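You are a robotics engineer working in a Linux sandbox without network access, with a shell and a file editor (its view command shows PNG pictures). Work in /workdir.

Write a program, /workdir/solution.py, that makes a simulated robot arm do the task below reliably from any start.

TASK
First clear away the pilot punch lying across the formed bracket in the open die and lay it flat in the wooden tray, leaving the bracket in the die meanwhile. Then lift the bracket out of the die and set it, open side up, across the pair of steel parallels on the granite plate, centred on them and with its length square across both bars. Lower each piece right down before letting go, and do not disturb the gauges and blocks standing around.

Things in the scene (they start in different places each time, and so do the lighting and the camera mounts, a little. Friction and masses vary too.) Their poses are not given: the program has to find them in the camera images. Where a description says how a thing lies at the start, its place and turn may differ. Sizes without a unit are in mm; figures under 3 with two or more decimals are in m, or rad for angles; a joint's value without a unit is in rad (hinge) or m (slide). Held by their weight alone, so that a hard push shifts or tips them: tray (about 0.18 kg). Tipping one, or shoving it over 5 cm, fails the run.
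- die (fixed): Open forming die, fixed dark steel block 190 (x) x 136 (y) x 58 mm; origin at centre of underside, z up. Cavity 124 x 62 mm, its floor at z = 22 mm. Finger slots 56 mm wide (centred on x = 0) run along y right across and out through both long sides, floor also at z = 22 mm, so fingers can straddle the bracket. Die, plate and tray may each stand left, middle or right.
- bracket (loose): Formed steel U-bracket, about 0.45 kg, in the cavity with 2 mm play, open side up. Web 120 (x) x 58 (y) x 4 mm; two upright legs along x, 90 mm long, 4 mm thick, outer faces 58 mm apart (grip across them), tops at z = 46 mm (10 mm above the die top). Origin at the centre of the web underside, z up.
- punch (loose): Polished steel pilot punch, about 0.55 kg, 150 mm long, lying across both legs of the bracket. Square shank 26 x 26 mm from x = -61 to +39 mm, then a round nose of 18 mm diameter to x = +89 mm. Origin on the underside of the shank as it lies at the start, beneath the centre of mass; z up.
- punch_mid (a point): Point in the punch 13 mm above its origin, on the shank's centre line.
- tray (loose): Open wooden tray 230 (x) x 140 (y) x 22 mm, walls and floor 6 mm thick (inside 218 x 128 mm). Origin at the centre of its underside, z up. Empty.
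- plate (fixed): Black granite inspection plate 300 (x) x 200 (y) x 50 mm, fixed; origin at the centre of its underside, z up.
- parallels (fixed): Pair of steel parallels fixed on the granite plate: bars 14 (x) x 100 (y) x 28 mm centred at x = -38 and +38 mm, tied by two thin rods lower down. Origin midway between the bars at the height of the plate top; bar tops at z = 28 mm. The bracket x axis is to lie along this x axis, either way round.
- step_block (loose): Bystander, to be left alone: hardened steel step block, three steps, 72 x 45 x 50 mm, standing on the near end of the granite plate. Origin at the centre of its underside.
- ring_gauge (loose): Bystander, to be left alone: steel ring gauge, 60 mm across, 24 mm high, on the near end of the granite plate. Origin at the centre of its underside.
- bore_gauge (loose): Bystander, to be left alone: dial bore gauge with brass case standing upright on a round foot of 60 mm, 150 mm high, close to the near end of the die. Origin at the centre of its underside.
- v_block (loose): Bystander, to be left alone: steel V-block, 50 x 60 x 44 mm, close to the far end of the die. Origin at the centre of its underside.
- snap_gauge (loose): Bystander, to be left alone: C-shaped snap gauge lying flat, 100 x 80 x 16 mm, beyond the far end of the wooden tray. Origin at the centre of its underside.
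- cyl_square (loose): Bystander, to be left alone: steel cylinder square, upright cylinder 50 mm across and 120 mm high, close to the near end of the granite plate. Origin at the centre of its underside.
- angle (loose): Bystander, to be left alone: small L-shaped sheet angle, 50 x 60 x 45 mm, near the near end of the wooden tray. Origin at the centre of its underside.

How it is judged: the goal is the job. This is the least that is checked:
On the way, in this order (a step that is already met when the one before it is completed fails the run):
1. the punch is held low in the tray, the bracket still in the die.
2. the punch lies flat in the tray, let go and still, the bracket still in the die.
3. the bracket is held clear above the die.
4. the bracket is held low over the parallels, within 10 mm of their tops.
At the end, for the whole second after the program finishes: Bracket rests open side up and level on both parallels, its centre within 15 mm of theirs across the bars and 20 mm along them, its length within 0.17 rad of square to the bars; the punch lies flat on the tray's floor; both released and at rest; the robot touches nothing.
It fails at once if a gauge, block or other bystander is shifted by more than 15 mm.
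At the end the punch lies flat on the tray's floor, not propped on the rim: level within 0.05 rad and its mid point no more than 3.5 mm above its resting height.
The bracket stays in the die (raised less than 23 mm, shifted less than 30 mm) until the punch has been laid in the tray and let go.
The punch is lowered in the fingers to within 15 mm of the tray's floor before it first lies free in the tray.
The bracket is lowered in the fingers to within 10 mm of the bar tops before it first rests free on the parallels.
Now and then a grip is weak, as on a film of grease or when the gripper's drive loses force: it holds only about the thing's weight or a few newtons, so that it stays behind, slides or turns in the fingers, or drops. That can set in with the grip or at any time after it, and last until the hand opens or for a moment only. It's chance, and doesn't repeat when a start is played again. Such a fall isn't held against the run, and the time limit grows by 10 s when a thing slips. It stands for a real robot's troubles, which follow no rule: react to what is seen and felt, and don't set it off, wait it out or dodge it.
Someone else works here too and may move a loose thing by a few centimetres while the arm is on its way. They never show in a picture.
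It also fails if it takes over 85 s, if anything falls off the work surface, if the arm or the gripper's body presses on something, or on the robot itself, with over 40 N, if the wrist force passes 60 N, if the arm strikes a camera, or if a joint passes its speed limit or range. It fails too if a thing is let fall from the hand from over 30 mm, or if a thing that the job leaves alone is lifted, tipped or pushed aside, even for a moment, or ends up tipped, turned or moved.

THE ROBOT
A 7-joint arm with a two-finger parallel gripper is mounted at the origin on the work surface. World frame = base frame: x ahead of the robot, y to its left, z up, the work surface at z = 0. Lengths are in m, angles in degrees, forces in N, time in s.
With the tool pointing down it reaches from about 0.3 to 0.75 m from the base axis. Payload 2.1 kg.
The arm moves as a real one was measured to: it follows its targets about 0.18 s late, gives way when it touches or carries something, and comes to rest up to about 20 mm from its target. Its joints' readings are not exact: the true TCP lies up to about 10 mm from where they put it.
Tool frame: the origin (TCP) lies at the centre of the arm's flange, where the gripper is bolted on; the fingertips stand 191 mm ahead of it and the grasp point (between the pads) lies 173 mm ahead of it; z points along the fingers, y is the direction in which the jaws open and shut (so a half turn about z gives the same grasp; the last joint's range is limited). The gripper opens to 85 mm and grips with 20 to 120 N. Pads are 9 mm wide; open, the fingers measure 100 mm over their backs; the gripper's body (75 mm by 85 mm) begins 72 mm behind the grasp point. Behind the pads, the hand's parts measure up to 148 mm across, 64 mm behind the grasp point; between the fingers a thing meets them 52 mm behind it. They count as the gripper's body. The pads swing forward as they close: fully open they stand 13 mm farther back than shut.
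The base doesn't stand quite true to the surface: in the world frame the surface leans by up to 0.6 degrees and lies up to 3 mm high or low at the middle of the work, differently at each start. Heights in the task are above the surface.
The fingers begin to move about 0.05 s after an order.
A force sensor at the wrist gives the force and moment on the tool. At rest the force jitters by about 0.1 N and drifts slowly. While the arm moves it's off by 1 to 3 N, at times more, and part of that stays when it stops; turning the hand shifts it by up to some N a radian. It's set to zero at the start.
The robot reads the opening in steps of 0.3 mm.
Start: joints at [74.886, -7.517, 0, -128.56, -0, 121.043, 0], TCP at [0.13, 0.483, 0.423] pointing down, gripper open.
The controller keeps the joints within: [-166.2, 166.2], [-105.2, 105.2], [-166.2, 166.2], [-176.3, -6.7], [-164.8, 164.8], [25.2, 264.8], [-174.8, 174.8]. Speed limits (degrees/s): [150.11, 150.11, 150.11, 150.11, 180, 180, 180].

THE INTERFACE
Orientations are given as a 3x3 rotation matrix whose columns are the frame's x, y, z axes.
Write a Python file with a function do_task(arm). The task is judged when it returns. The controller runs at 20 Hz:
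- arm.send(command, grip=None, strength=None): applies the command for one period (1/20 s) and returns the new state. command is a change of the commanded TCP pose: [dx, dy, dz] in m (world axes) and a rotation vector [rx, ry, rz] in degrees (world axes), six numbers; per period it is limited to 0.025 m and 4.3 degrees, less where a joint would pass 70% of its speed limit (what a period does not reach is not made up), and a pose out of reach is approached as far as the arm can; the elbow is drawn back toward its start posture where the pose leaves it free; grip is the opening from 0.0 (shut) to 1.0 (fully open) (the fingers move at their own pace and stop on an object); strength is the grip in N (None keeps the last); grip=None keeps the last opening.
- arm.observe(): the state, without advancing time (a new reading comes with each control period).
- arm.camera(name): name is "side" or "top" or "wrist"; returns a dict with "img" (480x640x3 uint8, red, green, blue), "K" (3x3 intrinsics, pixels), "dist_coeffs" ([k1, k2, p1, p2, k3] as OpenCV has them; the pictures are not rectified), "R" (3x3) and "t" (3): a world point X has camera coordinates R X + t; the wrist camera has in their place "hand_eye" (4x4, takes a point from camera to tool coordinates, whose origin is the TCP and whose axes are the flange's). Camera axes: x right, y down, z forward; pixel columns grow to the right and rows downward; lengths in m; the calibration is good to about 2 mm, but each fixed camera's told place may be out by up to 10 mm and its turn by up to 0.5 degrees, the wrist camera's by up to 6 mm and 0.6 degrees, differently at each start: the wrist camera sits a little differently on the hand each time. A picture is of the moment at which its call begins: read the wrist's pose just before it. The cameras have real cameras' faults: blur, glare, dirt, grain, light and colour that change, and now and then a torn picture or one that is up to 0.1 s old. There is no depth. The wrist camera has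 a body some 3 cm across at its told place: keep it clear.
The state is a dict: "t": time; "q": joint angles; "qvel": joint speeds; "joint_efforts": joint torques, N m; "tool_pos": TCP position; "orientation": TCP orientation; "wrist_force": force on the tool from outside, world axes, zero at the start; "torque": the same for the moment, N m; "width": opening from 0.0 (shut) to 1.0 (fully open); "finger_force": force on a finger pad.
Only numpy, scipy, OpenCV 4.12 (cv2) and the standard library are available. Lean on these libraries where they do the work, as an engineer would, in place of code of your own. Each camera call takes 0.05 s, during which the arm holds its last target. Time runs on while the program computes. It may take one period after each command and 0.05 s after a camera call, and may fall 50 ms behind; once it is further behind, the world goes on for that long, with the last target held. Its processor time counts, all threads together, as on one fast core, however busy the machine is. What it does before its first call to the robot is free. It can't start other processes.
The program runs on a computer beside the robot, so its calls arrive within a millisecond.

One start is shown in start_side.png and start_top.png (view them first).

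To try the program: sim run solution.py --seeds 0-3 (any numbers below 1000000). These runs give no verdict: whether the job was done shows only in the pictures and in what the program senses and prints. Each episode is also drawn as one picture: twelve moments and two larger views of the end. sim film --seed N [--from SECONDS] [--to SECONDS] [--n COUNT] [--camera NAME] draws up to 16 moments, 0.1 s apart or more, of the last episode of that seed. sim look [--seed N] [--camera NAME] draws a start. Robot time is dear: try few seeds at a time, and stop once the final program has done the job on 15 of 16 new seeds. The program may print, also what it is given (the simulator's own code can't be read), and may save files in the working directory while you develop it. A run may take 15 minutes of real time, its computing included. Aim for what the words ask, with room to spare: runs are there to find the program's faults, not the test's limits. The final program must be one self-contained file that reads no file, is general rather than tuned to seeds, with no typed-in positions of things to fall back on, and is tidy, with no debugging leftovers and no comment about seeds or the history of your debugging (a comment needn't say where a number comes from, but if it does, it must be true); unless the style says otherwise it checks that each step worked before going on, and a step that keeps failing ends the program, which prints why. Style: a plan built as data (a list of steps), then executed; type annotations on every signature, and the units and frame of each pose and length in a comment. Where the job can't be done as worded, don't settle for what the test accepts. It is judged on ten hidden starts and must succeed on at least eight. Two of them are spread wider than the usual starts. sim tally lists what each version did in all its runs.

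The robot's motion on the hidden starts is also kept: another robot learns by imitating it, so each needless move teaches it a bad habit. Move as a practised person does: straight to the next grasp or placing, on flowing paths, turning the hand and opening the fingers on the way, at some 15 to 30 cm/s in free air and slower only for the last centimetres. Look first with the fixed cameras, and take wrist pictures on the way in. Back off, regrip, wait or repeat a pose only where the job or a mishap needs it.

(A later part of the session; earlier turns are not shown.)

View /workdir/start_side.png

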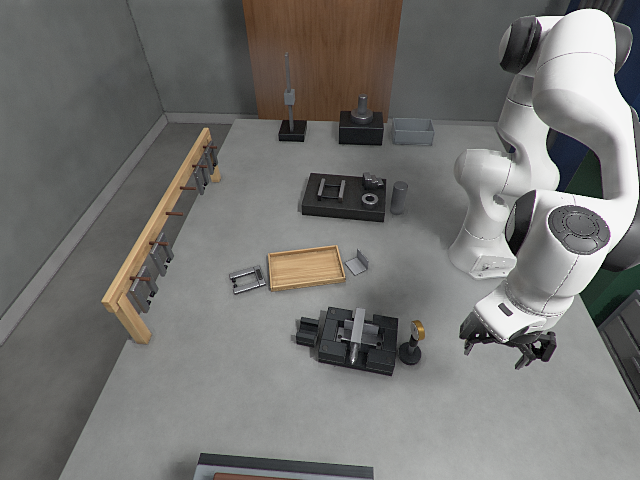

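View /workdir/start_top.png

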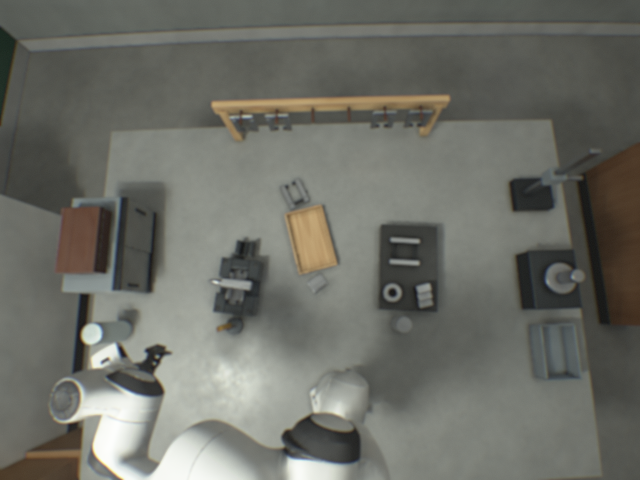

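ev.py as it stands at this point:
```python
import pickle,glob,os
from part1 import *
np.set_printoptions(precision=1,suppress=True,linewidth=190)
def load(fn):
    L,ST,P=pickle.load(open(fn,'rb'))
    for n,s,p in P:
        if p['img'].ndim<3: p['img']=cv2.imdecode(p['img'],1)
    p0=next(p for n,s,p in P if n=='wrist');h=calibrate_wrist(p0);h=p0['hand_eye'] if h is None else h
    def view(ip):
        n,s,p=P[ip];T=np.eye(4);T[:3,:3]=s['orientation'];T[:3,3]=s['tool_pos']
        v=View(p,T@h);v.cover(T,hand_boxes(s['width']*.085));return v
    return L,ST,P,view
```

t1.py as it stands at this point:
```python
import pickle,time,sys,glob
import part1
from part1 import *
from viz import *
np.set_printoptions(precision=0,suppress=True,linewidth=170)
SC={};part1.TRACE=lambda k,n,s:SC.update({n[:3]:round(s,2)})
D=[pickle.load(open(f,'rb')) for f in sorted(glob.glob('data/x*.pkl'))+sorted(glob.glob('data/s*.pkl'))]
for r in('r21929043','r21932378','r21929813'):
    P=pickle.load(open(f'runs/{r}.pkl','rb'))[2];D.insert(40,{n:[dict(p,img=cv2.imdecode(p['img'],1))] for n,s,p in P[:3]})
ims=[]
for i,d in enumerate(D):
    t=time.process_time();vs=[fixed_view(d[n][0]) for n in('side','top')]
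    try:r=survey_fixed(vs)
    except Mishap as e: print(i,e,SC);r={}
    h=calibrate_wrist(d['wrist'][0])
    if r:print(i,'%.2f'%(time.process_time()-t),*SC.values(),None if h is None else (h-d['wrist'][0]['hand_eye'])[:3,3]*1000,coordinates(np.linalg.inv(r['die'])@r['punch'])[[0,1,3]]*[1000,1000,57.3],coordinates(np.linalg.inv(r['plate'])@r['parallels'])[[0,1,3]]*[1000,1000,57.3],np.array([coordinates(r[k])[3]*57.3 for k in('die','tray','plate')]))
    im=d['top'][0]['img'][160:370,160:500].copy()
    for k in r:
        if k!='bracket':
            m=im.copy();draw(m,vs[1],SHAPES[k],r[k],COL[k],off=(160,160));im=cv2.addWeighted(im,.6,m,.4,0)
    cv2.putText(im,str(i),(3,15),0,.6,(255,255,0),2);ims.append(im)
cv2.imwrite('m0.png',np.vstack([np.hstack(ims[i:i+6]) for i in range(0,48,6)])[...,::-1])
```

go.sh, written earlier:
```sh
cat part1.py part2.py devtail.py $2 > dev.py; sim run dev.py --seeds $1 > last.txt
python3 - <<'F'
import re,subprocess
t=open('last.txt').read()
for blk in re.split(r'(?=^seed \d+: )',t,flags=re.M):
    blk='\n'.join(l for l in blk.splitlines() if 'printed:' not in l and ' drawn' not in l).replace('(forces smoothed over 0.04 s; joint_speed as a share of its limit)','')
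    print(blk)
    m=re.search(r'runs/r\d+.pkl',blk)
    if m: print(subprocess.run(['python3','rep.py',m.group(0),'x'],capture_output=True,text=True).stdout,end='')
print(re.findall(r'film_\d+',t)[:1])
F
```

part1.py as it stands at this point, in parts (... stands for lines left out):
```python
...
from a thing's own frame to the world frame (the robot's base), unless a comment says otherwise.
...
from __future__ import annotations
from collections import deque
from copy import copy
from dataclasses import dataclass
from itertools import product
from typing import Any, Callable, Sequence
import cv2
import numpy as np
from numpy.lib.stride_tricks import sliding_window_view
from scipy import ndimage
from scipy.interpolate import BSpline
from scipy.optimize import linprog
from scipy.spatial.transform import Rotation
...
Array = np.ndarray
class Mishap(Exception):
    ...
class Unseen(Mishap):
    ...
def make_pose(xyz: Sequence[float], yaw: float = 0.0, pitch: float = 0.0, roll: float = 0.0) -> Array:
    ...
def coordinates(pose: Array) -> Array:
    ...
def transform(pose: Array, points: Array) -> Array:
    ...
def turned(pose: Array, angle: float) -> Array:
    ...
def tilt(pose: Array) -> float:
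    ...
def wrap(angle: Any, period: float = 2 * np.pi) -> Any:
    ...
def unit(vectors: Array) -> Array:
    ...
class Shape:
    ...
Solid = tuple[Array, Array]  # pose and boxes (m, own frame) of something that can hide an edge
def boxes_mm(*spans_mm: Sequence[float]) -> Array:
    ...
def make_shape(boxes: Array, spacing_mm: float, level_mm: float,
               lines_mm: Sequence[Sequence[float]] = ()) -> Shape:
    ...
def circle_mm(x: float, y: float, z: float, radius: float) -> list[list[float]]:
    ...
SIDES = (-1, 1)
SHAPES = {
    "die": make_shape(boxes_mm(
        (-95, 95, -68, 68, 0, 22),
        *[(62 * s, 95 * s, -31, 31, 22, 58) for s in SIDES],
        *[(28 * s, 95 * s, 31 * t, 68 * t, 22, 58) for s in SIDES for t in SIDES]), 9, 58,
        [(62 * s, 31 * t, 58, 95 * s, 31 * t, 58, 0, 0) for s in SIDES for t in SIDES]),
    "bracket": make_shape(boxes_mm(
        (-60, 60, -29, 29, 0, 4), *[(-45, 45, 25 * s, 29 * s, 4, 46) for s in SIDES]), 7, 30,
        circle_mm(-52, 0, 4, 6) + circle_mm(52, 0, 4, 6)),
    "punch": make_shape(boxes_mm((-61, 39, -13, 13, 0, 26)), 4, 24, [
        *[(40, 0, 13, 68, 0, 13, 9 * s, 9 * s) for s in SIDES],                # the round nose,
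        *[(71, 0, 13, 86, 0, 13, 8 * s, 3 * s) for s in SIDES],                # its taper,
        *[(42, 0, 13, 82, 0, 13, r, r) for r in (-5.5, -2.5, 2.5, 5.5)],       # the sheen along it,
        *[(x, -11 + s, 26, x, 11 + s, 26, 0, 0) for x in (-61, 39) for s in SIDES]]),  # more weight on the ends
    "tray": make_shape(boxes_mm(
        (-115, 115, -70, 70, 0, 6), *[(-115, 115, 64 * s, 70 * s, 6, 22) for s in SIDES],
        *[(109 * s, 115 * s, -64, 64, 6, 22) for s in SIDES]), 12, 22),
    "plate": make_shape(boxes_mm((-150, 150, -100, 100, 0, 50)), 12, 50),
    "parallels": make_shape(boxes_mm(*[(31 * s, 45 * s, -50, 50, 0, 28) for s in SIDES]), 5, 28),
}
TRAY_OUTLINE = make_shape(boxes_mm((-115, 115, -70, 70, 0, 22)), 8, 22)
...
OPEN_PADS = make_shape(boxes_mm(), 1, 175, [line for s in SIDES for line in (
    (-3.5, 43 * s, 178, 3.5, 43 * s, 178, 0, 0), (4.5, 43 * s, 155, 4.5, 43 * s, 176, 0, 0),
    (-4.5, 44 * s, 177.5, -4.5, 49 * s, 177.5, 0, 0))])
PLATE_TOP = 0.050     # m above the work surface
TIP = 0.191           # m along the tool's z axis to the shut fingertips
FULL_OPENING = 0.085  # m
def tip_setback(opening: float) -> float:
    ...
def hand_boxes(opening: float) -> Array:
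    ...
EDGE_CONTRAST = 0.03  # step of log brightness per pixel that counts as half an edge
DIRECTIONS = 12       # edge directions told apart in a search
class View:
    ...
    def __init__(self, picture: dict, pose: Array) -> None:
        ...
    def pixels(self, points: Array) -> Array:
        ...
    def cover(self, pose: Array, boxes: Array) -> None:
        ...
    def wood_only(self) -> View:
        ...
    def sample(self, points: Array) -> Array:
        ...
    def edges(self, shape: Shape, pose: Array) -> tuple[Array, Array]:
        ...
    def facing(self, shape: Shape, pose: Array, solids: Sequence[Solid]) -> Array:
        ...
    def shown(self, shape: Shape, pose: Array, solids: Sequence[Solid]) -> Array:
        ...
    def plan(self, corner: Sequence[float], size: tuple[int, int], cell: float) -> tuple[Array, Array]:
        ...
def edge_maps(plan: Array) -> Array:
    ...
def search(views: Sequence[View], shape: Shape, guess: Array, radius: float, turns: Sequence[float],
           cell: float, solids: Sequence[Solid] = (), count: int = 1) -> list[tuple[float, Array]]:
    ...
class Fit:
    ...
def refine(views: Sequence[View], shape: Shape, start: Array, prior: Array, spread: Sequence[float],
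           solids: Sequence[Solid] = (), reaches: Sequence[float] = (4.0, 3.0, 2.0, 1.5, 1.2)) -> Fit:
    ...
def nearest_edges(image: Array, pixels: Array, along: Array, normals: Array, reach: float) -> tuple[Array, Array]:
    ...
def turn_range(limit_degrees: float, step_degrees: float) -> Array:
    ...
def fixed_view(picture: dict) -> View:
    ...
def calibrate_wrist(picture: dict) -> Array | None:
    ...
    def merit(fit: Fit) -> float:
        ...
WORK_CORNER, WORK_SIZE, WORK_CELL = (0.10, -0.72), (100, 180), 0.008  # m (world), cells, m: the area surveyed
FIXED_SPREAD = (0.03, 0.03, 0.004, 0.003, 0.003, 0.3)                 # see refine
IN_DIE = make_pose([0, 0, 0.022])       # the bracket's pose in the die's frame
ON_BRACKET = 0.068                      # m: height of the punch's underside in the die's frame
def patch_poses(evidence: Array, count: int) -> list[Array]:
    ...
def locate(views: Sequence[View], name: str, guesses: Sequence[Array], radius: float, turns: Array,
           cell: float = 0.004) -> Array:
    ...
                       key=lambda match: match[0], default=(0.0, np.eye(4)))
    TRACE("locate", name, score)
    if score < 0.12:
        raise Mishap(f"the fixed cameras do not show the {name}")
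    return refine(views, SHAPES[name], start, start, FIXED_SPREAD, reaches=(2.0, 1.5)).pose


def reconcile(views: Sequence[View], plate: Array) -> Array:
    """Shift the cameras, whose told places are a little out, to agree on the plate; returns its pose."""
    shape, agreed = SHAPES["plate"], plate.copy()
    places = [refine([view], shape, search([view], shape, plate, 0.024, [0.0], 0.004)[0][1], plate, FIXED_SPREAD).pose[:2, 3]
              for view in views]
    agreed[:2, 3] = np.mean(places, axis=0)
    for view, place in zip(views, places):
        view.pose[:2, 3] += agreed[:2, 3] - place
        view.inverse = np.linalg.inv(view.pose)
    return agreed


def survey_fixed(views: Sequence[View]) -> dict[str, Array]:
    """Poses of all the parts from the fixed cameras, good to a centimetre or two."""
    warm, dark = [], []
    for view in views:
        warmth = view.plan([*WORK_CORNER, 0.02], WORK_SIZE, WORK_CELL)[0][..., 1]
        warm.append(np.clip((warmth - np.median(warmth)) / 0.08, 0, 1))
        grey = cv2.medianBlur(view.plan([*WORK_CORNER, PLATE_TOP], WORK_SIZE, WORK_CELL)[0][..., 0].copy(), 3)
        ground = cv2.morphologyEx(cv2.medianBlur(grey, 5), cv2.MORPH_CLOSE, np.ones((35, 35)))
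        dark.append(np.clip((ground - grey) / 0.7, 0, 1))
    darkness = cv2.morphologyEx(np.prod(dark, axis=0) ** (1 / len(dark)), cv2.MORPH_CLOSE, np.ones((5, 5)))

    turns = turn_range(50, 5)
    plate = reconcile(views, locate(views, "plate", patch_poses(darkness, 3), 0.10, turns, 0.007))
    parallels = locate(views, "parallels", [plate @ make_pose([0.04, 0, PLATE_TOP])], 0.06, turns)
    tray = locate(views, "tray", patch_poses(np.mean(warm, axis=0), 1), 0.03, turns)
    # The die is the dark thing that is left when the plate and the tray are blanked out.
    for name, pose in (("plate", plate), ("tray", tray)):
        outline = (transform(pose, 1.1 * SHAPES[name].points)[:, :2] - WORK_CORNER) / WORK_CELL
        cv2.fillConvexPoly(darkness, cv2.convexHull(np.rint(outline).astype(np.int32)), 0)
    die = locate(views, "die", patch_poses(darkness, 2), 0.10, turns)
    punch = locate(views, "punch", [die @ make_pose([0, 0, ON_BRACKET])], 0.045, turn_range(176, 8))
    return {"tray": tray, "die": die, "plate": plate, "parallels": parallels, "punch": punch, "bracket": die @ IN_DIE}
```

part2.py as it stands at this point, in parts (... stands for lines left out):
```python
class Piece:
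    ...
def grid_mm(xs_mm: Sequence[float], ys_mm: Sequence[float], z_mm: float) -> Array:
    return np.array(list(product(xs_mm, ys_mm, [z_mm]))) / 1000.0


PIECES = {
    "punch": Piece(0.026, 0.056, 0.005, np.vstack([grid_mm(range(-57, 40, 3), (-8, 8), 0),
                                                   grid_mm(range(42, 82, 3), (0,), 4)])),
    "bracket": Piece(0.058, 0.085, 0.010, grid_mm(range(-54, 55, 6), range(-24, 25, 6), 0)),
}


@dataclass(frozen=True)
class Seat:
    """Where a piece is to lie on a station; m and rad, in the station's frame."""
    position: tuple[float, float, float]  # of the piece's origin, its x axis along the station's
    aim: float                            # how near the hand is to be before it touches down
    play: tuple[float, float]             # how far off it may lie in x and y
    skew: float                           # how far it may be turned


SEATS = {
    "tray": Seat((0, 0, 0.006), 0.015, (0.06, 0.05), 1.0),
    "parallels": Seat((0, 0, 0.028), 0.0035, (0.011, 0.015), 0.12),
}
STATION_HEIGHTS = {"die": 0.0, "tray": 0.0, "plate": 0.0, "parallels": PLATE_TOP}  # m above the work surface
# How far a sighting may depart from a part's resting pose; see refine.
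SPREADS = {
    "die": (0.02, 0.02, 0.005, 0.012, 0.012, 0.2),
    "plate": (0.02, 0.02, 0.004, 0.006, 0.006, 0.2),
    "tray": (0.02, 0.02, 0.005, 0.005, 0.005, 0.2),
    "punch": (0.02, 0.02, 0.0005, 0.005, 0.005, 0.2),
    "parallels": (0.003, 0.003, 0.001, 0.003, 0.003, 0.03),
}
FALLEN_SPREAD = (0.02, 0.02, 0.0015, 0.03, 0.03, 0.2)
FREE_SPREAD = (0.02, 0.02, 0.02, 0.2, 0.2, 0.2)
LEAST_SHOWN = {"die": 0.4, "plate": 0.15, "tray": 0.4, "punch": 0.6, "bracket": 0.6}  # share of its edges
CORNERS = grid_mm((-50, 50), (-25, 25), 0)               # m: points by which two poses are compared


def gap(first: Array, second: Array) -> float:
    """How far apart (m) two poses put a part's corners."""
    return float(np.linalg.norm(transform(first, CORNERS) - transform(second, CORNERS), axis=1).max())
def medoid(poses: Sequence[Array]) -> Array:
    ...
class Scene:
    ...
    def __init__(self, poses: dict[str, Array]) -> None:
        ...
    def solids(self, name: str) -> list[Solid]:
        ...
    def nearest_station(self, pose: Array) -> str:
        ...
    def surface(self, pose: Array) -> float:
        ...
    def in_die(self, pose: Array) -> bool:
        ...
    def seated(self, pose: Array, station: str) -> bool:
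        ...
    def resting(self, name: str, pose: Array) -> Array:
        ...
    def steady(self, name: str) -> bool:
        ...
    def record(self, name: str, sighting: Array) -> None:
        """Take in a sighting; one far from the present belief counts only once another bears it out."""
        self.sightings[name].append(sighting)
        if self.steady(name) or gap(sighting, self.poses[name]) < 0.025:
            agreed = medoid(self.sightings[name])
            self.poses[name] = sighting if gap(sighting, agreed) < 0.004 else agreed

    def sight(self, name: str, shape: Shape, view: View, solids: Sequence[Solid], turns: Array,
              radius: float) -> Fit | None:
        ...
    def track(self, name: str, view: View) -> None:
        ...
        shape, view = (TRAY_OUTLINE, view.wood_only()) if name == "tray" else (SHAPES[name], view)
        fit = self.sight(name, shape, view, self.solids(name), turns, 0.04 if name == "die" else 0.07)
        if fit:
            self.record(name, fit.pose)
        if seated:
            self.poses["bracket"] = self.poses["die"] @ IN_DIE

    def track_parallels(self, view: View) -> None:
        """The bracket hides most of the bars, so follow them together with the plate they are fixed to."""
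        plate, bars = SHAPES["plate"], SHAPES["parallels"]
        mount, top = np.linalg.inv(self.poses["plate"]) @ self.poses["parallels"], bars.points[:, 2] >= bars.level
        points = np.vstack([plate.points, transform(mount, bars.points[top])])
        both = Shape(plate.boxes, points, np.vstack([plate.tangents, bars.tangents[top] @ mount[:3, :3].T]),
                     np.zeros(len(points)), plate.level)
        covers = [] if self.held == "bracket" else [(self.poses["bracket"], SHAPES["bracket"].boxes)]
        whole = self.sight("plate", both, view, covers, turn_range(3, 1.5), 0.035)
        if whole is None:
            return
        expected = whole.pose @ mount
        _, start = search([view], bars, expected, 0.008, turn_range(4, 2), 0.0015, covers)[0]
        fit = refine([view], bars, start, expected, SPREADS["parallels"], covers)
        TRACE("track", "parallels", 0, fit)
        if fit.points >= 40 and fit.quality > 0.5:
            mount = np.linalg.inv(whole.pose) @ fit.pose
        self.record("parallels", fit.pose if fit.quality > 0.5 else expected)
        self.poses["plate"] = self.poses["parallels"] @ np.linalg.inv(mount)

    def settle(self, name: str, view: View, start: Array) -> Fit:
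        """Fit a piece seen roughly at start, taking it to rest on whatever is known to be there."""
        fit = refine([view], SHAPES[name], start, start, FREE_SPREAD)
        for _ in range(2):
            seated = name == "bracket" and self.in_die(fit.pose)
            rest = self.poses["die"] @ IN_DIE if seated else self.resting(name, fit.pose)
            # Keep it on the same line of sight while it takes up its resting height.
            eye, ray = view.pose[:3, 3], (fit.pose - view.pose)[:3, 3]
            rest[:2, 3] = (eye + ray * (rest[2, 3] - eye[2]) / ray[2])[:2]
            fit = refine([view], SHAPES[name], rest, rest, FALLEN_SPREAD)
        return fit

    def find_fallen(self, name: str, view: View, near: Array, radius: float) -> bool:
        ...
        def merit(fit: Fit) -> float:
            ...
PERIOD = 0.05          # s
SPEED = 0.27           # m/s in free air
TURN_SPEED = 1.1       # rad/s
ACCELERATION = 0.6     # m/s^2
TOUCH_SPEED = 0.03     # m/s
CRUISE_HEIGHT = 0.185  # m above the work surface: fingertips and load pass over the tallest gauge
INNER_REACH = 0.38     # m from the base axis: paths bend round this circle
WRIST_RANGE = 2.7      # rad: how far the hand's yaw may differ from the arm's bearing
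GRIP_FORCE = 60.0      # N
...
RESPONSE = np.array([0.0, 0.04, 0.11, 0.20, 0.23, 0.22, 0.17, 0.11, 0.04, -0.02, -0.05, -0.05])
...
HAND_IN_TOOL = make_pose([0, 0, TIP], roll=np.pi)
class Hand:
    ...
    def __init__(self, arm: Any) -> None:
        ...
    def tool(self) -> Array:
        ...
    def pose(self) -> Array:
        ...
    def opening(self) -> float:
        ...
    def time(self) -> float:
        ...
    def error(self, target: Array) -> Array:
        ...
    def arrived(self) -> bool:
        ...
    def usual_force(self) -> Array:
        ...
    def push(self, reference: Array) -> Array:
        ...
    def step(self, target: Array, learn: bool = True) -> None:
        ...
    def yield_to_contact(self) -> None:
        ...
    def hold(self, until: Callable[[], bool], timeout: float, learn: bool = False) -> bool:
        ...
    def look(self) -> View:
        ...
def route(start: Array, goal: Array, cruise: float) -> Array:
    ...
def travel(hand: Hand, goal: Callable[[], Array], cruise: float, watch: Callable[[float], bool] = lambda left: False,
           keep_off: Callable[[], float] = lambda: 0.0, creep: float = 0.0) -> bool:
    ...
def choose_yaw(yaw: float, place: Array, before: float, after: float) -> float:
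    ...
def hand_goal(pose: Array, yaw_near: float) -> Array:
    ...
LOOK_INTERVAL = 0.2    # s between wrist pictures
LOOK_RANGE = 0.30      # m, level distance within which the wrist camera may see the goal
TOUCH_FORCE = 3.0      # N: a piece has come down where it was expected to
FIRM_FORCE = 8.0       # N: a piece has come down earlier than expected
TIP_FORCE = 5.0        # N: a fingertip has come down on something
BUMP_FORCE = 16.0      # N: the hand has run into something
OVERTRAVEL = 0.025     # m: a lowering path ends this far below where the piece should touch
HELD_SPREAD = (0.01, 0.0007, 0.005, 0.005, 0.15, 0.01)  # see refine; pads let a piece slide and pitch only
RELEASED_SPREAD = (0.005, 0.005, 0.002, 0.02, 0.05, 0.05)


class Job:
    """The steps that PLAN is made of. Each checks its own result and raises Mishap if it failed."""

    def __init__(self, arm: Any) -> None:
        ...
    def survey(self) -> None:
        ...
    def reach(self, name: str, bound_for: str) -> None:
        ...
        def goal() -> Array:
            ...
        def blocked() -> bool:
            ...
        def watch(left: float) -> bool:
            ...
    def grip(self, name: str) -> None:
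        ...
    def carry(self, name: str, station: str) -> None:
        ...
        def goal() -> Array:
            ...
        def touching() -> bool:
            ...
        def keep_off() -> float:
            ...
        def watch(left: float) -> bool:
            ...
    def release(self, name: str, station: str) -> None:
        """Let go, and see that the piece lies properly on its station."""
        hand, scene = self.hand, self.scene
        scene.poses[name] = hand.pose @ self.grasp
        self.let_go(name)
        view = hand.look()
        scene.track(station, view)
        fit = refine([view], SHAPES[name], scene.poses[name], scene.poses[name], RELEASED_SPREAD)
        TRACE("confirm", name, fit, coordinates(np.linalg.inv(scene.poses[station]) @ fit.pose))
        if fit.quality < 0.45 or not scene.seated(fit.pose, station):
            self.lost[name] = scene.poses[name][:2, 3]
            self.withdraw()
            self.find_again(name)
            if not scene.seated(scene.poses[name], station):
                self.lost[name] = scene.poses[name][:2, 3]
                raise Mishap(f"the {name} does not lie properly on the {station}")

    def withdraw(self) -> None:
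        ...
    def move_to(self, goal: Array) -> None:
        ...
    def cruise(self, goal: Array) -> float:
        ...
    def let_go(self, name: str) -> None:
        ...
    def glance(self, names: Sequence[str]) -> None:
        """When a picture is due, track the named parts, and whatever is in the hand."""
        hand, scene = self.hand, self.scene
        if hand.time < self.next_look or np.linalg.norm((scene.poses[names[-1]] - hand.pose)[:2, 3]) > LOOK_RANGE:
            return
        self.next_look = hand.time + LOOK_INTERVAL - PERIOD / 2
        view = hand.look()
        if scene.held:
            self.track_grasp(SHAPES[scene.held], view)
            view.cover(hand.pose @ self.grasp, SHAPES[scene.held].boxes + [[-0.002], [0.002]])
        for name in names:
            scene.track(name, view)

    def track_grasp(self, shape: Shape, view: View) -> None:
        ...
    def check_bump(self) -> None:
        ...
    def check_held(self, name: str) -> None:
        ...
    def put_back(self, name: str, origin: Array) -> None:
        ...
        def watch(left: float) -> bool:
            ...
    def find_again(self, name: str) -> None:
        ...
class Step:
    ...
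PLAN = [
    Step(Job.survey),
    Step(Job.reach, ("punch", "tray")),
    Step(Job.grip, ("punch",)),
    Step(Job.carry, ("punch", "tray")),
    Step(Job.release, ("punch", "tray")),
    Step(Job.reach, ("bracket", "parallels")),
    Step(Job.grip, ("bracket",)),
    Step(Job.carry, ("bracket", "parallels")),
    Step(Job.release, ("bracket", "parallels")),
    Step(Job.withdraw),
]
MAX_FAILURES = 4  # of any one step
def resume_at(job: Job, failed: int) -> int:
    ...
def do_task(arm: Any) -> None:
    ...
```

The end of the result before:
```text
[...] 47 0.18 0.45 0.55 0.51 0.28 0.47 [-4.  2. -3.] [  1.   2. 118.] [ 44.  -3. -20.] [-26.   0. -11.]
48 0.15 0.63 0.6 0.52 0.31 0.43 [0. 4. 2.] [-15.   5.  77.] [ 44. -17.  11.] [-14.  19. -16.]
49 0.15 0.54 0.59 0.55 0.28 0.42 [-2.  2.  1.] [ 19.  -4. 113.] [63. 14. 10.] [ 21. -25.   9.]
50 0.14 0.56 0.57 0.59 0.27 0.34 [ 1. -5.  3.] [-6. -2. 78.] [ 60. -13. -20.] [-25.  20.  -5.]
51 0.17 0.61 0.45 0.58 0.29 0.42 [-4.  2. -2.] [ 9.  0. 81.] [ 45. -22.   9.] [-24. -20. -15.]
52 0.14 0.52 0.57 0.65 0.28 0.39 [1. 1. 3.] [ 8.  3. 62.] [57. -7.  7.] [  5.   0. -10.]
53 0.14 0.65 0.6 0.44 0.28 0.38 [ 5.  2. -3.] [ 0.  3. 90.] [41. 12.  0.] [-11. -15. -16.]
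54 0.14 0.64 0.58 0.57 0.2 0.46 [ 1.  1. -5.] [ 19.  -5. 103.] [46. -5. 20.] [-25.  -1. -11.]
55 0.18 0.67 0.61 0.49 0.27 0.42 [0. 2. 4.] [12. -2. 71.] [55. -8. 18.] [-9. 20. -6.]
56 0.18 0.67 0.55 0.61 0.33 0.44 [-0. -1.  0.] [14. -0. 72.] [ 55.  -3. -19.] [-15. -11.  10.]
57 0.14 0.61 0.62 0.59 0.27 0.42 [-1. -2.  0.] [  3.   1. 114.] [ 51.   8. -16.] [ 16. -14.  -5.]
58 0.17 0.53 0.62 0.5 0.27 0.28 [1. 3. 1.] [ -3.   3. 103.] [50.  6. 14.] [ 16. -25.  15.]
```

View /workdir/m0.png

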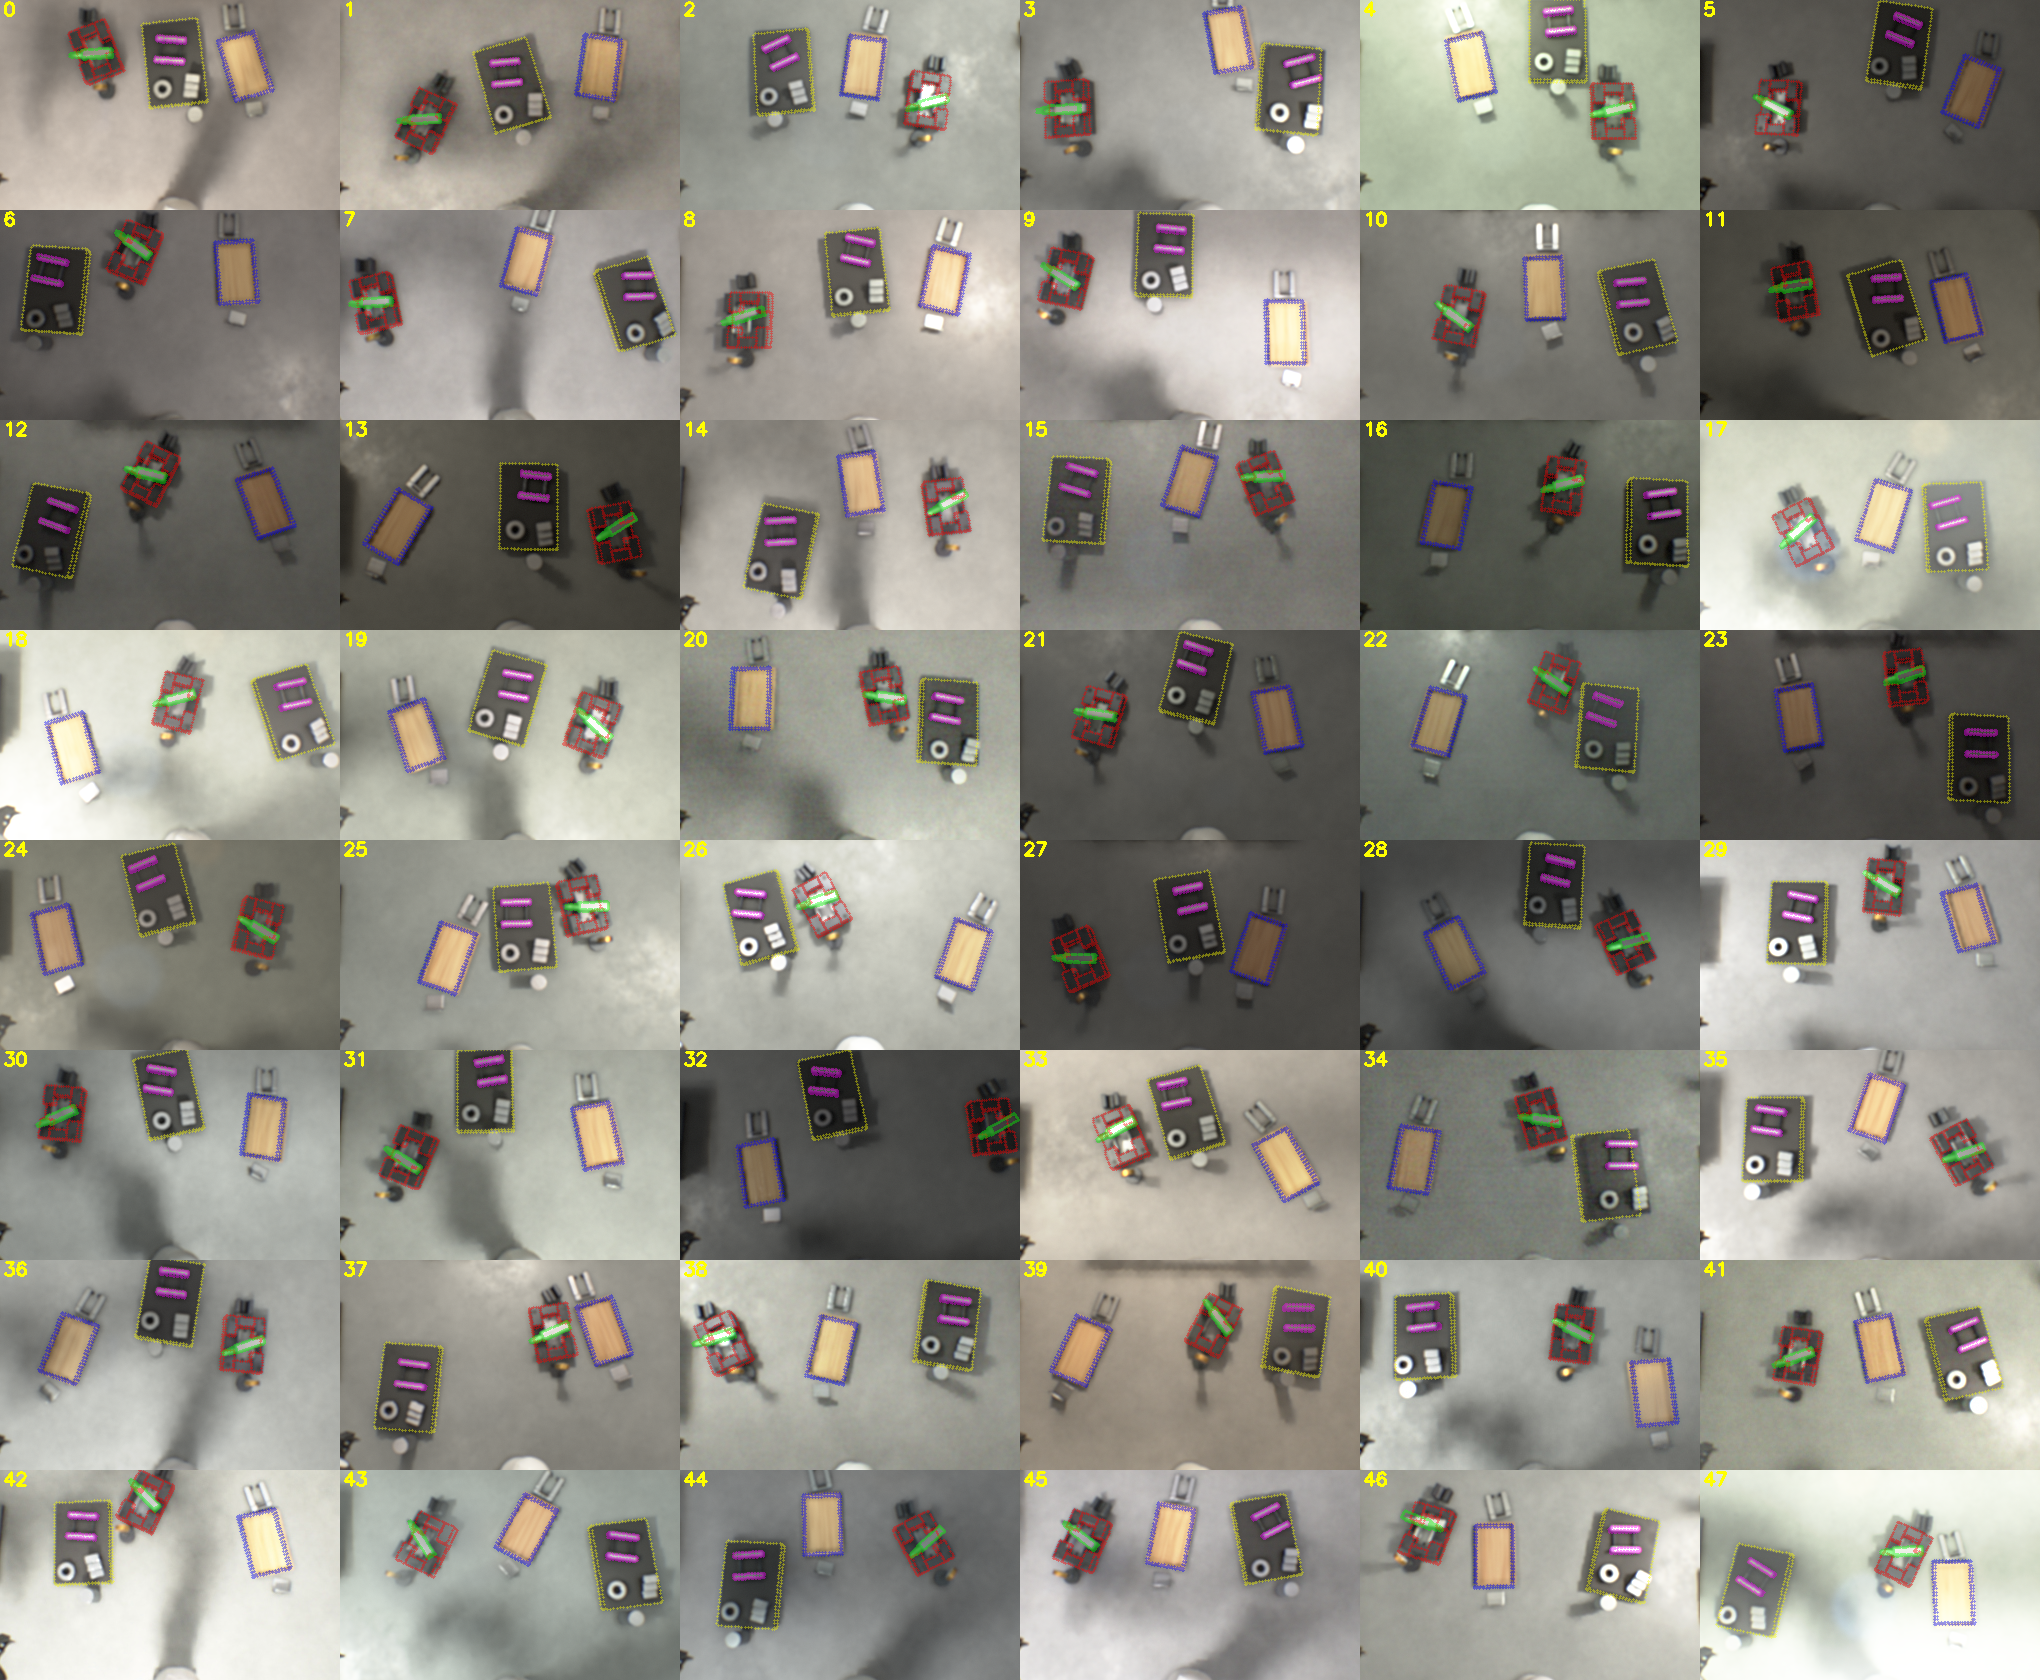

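```bash
cd /workdir; cat > t10.py <<'E'
from ev import *
rs=np.random.RandomState(0);bars=SHAPES['parallels']
for fn in sorted(glob.glob('runs/*.pkl')):
    L,ST,P,view=load(fn)
    ref=[e[5]['pose'] for e in L if e[2]=='track' and e[3]=='parallels']
    if not ref or not any(e[2]=='confirm' and e[3]=='bracket' for e in L): continue
    ref=ref[-1];out=[]
    for t,ip,k,nm,*a in L:
        if k in('held','confirm') and nm=='bracket':
            v=view(ip);v.cover(a[0]['pose'],SHAPES['bracket'].boxes+[[-.002],[.002]])
            g=turned(ref,rs.uniform(-.05,.05));g[:2,3]+=rs.uniform(-.015,.015,2);g[2,3]=.05
            if v.shown(bars,g,[]).sum()<.1*v.facing(bars,g,[]).sum(): continue
            sc,st=search([v],bars,g,.035,turn_range(6,3),.002)[0]
            f=refine([v],bars,st,st,(.01,.01,.003,.005,.005,.03))
            e=coordinates(np.linalg.inv(ref)@f.pose)
            out.append('%s%d s%.2f q%.2f (%.0f %.0f %.0f %.0f)'%('C' if k=='confirm' else '',f.points,sc,f.quality,*e[:3]*1e3,e[3]*57))
    print(fn[-9:-4],' | '.join(out[-7:]))
E
python3 t10.py
```

```text
53601 65 s0.26 q0.74 (-2 -6 -2 -2) | 118 s0.48 q0.79 (-2 -5 -1 -1) | 173 s0.57 q0.79 (-2 -5 -0 -0) | 174 s0.63 q0.67 (-1 -5 0 -1) | 137 s0.66 q0.67 (0 0 1 -1) | 76 s0.39 q0.64 (1 -0 1 -1) | C34 s0.16 q0.69 (1 1 1 2)
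53708 115 s0.42 q0.73 (-0 -7 -3 -1) | 165 s0.63 q0.70 (0 -4 -3 -1) | 175 s0.62 q0.74 (1 -5 -2 -1) | 126 s0.69 q0.75 (2 1 -1 -0) | 91 s0.39 q0.62 (-13 -9 -0 -0) | C33 s0.20 q0.50 (1 -1 -2 -1)
53974 36 s0.18 q0.57 (11 -11 -3 6) | 95 s0.40 q0.55 (6 -5 -1 4) | 137 s0.63 q0.75 (3 -4 4 0) | 107 s0.58 q0.75 (1 -6 3 0) | 38 s0.27 q0.66 (1 -7 -3 0) | 56 s0.10 q0.12 (-22 -4 -3 -8) | C35 s0.19 q0.79 (0 0 -1 0)
54127 69 s0.18 q0.40 (7 -1 5 7) | 128 s0.51 q0.69 (2 -9 7 2) | 132 s0.55 q0.77 (1 -3 7 2) | 81 s0.47 q0.58 (0 -3 5 2) | 64 s0.11 q0.11 (-18 -20 4 -6) | C44 s0.19 q0.37 (-7 -5 5 -8)
73209 48 s0.32 q0.35 (10 -0 -4 4) | 68 s0.49 q0.46 (7 -10 -4 -0) | 50 s0.26 q0.49 (5 -11 -4 -4) | C28 s0.16 q0.69 (2 3 -4 2)
73210 92 s0.37 q0.47 (10 9 0 -2) | 149 s0.60 q0.68 (-3 2 1 -3) | 174 s0.64 q0.61 (-3 -7 1 -3) | 156 s0.68 q0.70 (-3 -5 2 -3) | 116 s0.61 q0.67 (-3 -1 2 -4) | 80 s0.23 q0.28 (1 28 0 1) | C40 s0.16 q0.57 (-3 8 0 -3)
73447 48 s0.07 q0.29 (-5 10 -2 -7) | 101 s0.44 q0.58 (2 -3 1 -3) | 128 s0.63 q0.68 (0 -1 3 -3) | 82 s0.42 q0.66 (-1 -7 -0 -2) | 62 s0.21 q0.32 (-22 5 -2 -3) | 71 s0.21 q0.39 (-22 -9 -2 -2) | C33 s0.12 q0.58 (-5 -4 -1 -7)
76277 30 s0.19 q0.64 (3 -20 0 -2) | 124 s0.53 q0.51 (2 -1 1 2) | 133 s0.64 q0.80 (-1 -4 5 -0) | 80 s0.52 q0.81 (-2 -4 2 0) | 23 s0.14 q0.49 (1 4 -0 2) | C27 s0.18 q0.78 (3 6 0 5)
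76578 75 s0.18 q0.48 (2 -4 -4 1) | 136 s0.57 q0.45 (1 -1 -0 -0) | 119 s0.63 q0.60 (-1 -5 -3 -1) | 60 s0.49 q0.88 (-3 -6 -3 -1) | C77 s0.22 q0.24 (-25 -2 -3 2)
06788 35 s0.09 q0.31 (-14 -28 1 5) | 38 s0.43 q0.71 (1 -0 1 2) | C32 s0.16 q0.68 (-0 1 1 0)
11577 57 s0.30 q0.58 (-1 5 3 0) | 90 s0.44 q0.56 (2 5 2 -0) | 154 s0.76 q0.44 (1 -2 2 2) | 154 s0.78 q0.45 (1 -1 6 -0) | 111 s0.57 q0.64 (0 0 5 0) | 48 s0.26 q0.61 (1 0 1 -1) | C34 s0.17 q0.61 (-0 -0 0 -0)
12962 94 s0.36 q0.49 (4 11 -6 2) | 141 s0.68 q0.62 (1 -2 -7 -1) | 29 s0.28 q0.46 (-1 9 -9 -4) | 80 s0.56 q0.61 (-1 7 -10 -3) | 102 s0.74 q0.76 (-1 -11 -4 -1) | 52 s0.42 q0.71 (-2 -12 -9 -1) | C91 s0.32 q0.30 (-18 21 -10 -6)
29813 52 s0.14 q0.29 (25 -11 -7 -4) | 96 s0.40 q0.73 (-1 -2 -3 -1) | 153 s0.57 q0.74 (-1 -2 -2 0) | 174 s0.54 q0.73 (-1 -1 -1 -0) | 154 s0.67 q0.74 (-0 -3 -1 0) | 89 s0.51 q0.64 (0 4 -3 -1) | C53 s0.23 q0.44 (-15 -1 -7 1)
29989 C29 s0.14 q0.57 (5 3 2 6) | 20 s0.09 q0.51 (3 3 2 4) | 26 s0.10 q0.37 (-1 10 2 -2) | 30 s0.10 q0.31 (0 15 2 -0) | 19 s0.09 q0.73 (2 1 2 1) | 62 s0.14 q0.23 (-16 14 2 -5) | C81 s0.17 q0.27 (-17 10 2 -1)
```

```bash
cd /workdir; python3 - <<'E'
def sub(s,a,b,new):
    i=s.index(a); j=s.index(b,i); return s[:i]+new+s[j:]
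def rep(s,a,b):
    assert a in s,a
    return s.replace(a,b)
s=open('part1.py').read()
s=sub(s,"def reconcile","def survey_fixed",'''def reconcile(views: Sequence[View], parallels: Array) -> Array:
    """Shift the cameras, whose told places are a little out, to agree on the parallels; returns their pose."""
    shape, agreed, places = SHAPES["parallels"], parallels.copy(), []
    for view in views:
        _, start = search([view], shape, parallels, 0.021, turn_range(4, 4), 0.003)[0]
        places.append(refine([view], shape, start, start, FIXED_SPREAD, reaches=(1.5, 1.2)).pose[:2, 3])
    agreed[:2, 3] = np.mean(places, axis=0)
    for view, place in zip(views, places):
        view.pose[:2, 3] += agreed[:2, 3] - place
        view.inverse = np.linalg.inv(view.pose)
    return refine(views, shape, agreed, agreed, FIXED_SPREAD, reaches=(1.5, 1.2)).pose


''')
s=sub(s,"    plate = reconcile(","    tray = locate",'''    plate = locate(views, "plate", patch_poses(darkness, 3), 0.10, turns, 0.007)
    parallels = reconcile(views, locate(views, "parallels", [plate @ make_pose([0.04, 0, PLATE_TOP])], 0.08, turns))
    plate = locate(views, "plate", [plate], 0.04, turn_range(4, 2))
''')
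open('part1.py','w').write(s)
s=open('part2.py').read()
s=sub(s,"    def track_parallels","    def settle",'''    def track_parallels(self, view: View) -> None:
        """Find the bars while they show beside the bracket. Once it hides them, a bar's end is
        enough to correct their place, though not to find it."""
        bars, guess = SHAPES["parallels"], self.poses["parallels"]
        if view.shown(bars, guess, []).sum() < 20:
            return
        score, start = search([view], bars, guess, 0.04, turn_range(9, 3), 0.002)[0]
        found = score > 0.38
        if found:
            fit = refine([view], bars, start, self.resting("parallels", start), SPREADS["parallels"])
        else:
            fit = refine([view], bars, search([view], bars, guess, 0.007, [0.0], 0.001)[0][1], guess, GLIMPSE_SPREAD)
        TRACE("track", "parallels", score, fit)
        if (found and fit.quality > 0.4) or (self.sightings["parallels"] and fit.quality > 0.55):
            self.record("parallels", fit.pose)
            self.poses["plate"] = self.poses["parallels"] @ np.linalg.inv(guess) @ self.poses["plate"]

''')
s=rep(s,'''    "plate": (0.02, 0.02, 0.004, 0.006, 0.006, 0.2),\n''','')
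s=rep(s,'"parallels": (0.003, 0.003, 0.001, 0.003, 0.003, 0.03)','"parallels": (0.02, 0.02, 0.004, 0.005, 0.005, 0.2)')
s=rep(s,'FALLEN_SPREAD = (','GLIMPSE_SPREAD = (0.005, 0.005, 0.0005, 0.001, 0.001, 0.003)\nFALLEN_SPREAD = (')
s=rep(s,'"plate": 0.15, ','')
s=rep(s,'"plate": 0.0, ','')
s=rep(s,"self.poses[name]) < 0.025:","self.poses[name]) < 0.03:")
s=rep(s,"""        view = hand.look()
        scene.track(station, view)
        fit = refine([view], SHAPES[name], scene.poses[name], scene.poses[name], RELEASED_SPREAD)
""","""        view = hand.look()
        fit = refine([view], SHAPES[name], scene.poses[name], scene.poses[name], RELEASED_SPREAD)
        view.cover(fit.pose, SHAPES[name].boxes + MARGIN)
        scene.track(station, view)
""")
s=rep(s,"SHAPES[scene.held].boxes + [[-0.002], [0.002]]","SHAPES[scene.held].boxes + MARGIN")
s=rep(s,"HELD_SPREAD =","MARGIN = np.array([[-0.002], [0.002]])  # m added round a piece's boxes when masking it out\nHELD_SPREAD =")
open('part2.py','w').write(s)
E
OMP_NUM_THREADS=1 python3 t1.py | awk '{print}' | cut -c1-120 | sed -n '1,59p' | awk 'NR==4||NR==35||NR==47||NR==8||NR==33'; OMP_NUM_THREADS=1 python3 t1.py | python3 -c "
import sys,re,numpy as np
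A=np.array([[float(x) for x in re.findall(r'-?\d+\.?\d*',l)] for l in sys.stdin]);np.set_printoptions(precision=2,suppress=True,linewidth=150);print(A.shape,A.min(0),A.max(0),A.mean(0),sep='\n')"; bash go.sh 18-23
```

```text
3 0.17 0.54 0.55 0.57 0.31 0.46 [-2.  1.  1.] [-7.  3. 89.] [ 59. -14.  21.] [ 5. 10. -5.]
7 0.15 0.59 0.51 0.51 0.25 0.36 [ 0.  2. -3.] [ -9. -13.  79.] [ 53. -25. -16.] [ 14. -16.  17.]
32 0.18 0.66 0.39 0.51 0.24 0.3 [5. 0. 1.] [-10.  -6. 113.] [ 42.  16. -20.] [ 5. 10. 13.]
34 0.14 0.42 0.58 0.44 0.34 0.46 [ 4. -4. -4.] [-15.  -1.  66.] [ 61. -58.  -6.] [15. -9.  6.]
46 0.18 0.51 0.51 0.61 0.26 0.38 [2. 0. 3.] [27. -3. 96.] [48. 14. 14.] [-16.   4. -14.]
(59, 19)
[  0.     0.14   0.42   0.37   0.34   0.2    0.29  -5.    -5.    -7.   -21.   -13.    62.    40.   -58.   -22.   -26.   -29.   -17.  ]
[ 58.     0.21   0.74   0.65   0.64   0.35   0.54   6.     6.     4.    27.     9.   119.    67.    26.    21.    29.    26.    17.  ]
[29.    0.17  0.61  0.51  0.52  0.27  0.42  0.41  0.64 -0.76 -0.69 -1.37 88.66 53.03 -1.92 -1.93 -2.05 -1.93  0.08]

seed 18: ran (18.72 s, 0.07 s of it while the program computed)
  peaks : {'wrist_N': 11.58, 'joint_speed': 0.29}
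    Done in 17.4 s.
    /workdir/runs/r21956747.pkl
4.28 close punch [-2.9 -1.3  3.7 -0.2  0.3 -0.4]
8.43 touch punch [-3.5 -1.6  3.8 -0.   0.8 -0.3]
8.62 #18 confirm punch q0.59 [ 4.5  0.5  3.1 -0.5 -0.1 -0.3]
12.47 close bracket [-2.6 -1.1 -3.3  0.1  0.1  0. ]
16.18 touch bracket [-2.5  1.8 -2.5 -0.3  0.6  0.4]
16.38 #38 confirm bracket q0.69 [ 1.8 -2.2 34.5  0.3 -1.6 -0.9]
seed 19: ran (19.69 s, 0.09 s of it while the program computed)
  peaks : {'wrist_N': 10.11, 'joint_speed': 0.4}
    Done in 18.4 s.
    /workdir/runs/r21957213.pkl
4.79 close punch [-2.5  0.5  3.2 -0.   0.2 -0.2]
8.44 touch punch [-3.7 -1.4  0.1  0.1  0.4 -0.3]
8.64 #23 confirm punch q0.77 [ 7.5  1.5  5.3  0.1 -2.4  0.5]
11.89 close bracket [-0.1  0.6 -3.1  0.   0.1 -0.1]
17.14 touch bracket [1.6 0.9 0.2 0.8 0.5 0.1]
17.34 #44 confirm bracket q0.81 [-1.  -1.2 29.5 -1.2 -0.9 -0. ]
seed 20: ran (18.54 s, 0.09 s of it while the program computed)
  peaks : {'wrist_N': 11.87, 'joint_speed': 0.33}
    Done in 17.2 s.
    /workdir/runs/r21957345.pkl
3.94 close punch [-1.9  2.3  3.8 -0.1 -0.4 -0.3]
8.24 touch punch [-0.7  0.3  0.3  0.1  0.4 -0.1]
8.44 #26 confirm punch q0.77 [ 2.9 -0.1  5.4  0.1 -3.5  0.1]
11.49 close bracket [ 0.1 -1.1 -3.5 -0.  -0.1 -0.3]
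15.99 touch bracket [2.3 1.5 2.6 0.6 0.4 0. ]
16.19 #51 confirm bracket q0.73 [-1.1 -2.5 28.1 -0.4 -1.5 -0.8]
seed 21: ran (22.35 s, 0.1 s of it while the program computed)
  peaks : {'wrist_N': 11.54, 'joint_speed': 0.3}
    At 17.4 s, carry: the wrist camera does not show the goal clearly.
    Done in 21.1 s.
    /workdir/runs/r21957456.pkl
2.55 close punch [-0.4  0.6 -1.6 -0.4 -0.7  0.3]
7.20 touch punch [-2.4 -1.3  0.4 -0.   0.7 -0.5]
7.40 #19 confirm punch q0.72 [ 2.5  1.   5.5  0.4  0.4 -0.1]
11.50 close bracket [ 2.7  0.3 -2.8  0.7 -0.7  0.2]
19.80 touch bracket [ 1.6 -0.4  1.4 -0.   0.2 -0. ]
20.00 #50 confirm bracket q0.79 [-2.9 -0.4 28.  -0.7 -0.1 -0.6]
seed 22: ran (31.35 s, 0.2 s of it while the program computed)
  peaks : {'wrist_N': 12.06, 'joint_speed': 0.31}
    At 20.2 s, carry: the wrist camera does not show the goal clearly.
    At 22.8 s, carry: the hand met something in its way.
    At 26.4 s, carry: the wrist camera does not show the goal clearly.
    Done in 30.0 s.
    /workdir/runs/r21961562.pkl
2.98 close punch [-3.2 -0.8  1.4 -0.1  0.  -0.1]
8.72 touch punch [-2.  -1.3  0.9  0.3  0.5 -0.7]
8.93 #19 confirm punch q0.74 [ 2.   2.   3.3  0.4 -3.1 -0.1]
14.12 close bracket [-4.1  1.2  0.1 -0.   0.5  0.6]
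28.73 touch bracket [-0.7  0.8 -1.7 -0.1  0.3  0. ]
28.93 #68 confirm bracket q0.81 [-2.1 -4.  30.1  0.4  0.1 -0.8]
seed 23: ran (18.67 s, 0.12 s of it while the program computed)
  peaks : {'wrist_N': 10.28, 'joint_speed': 0.33}
    Done in 17.4 s.
    /workdir/runs/r21960073.pkl
6 run
4.37 close punch [-3.2  0.7  3.9  0.1  0.  -0.2]
8.47 touch punch [ 0.1 -0.2  0.2  0.1  0.3 -0.1]
8.67 #18 confirm punch q0.76 [ 1.1  0.2  5.7 -0.5 -0.5  0.1]
12.17 close bracket [ 2.2  0.9 -3.3  0.  -0.1  0.1]
16.12 touch bracket [-1.5 -2.6 -9.  -0.7  0.4 -0.2]
16.32 #38 confirm bracket q0.81 [ 1.7  1.9 36.9  1.  -0.9 -0.9]
['film_88']
```

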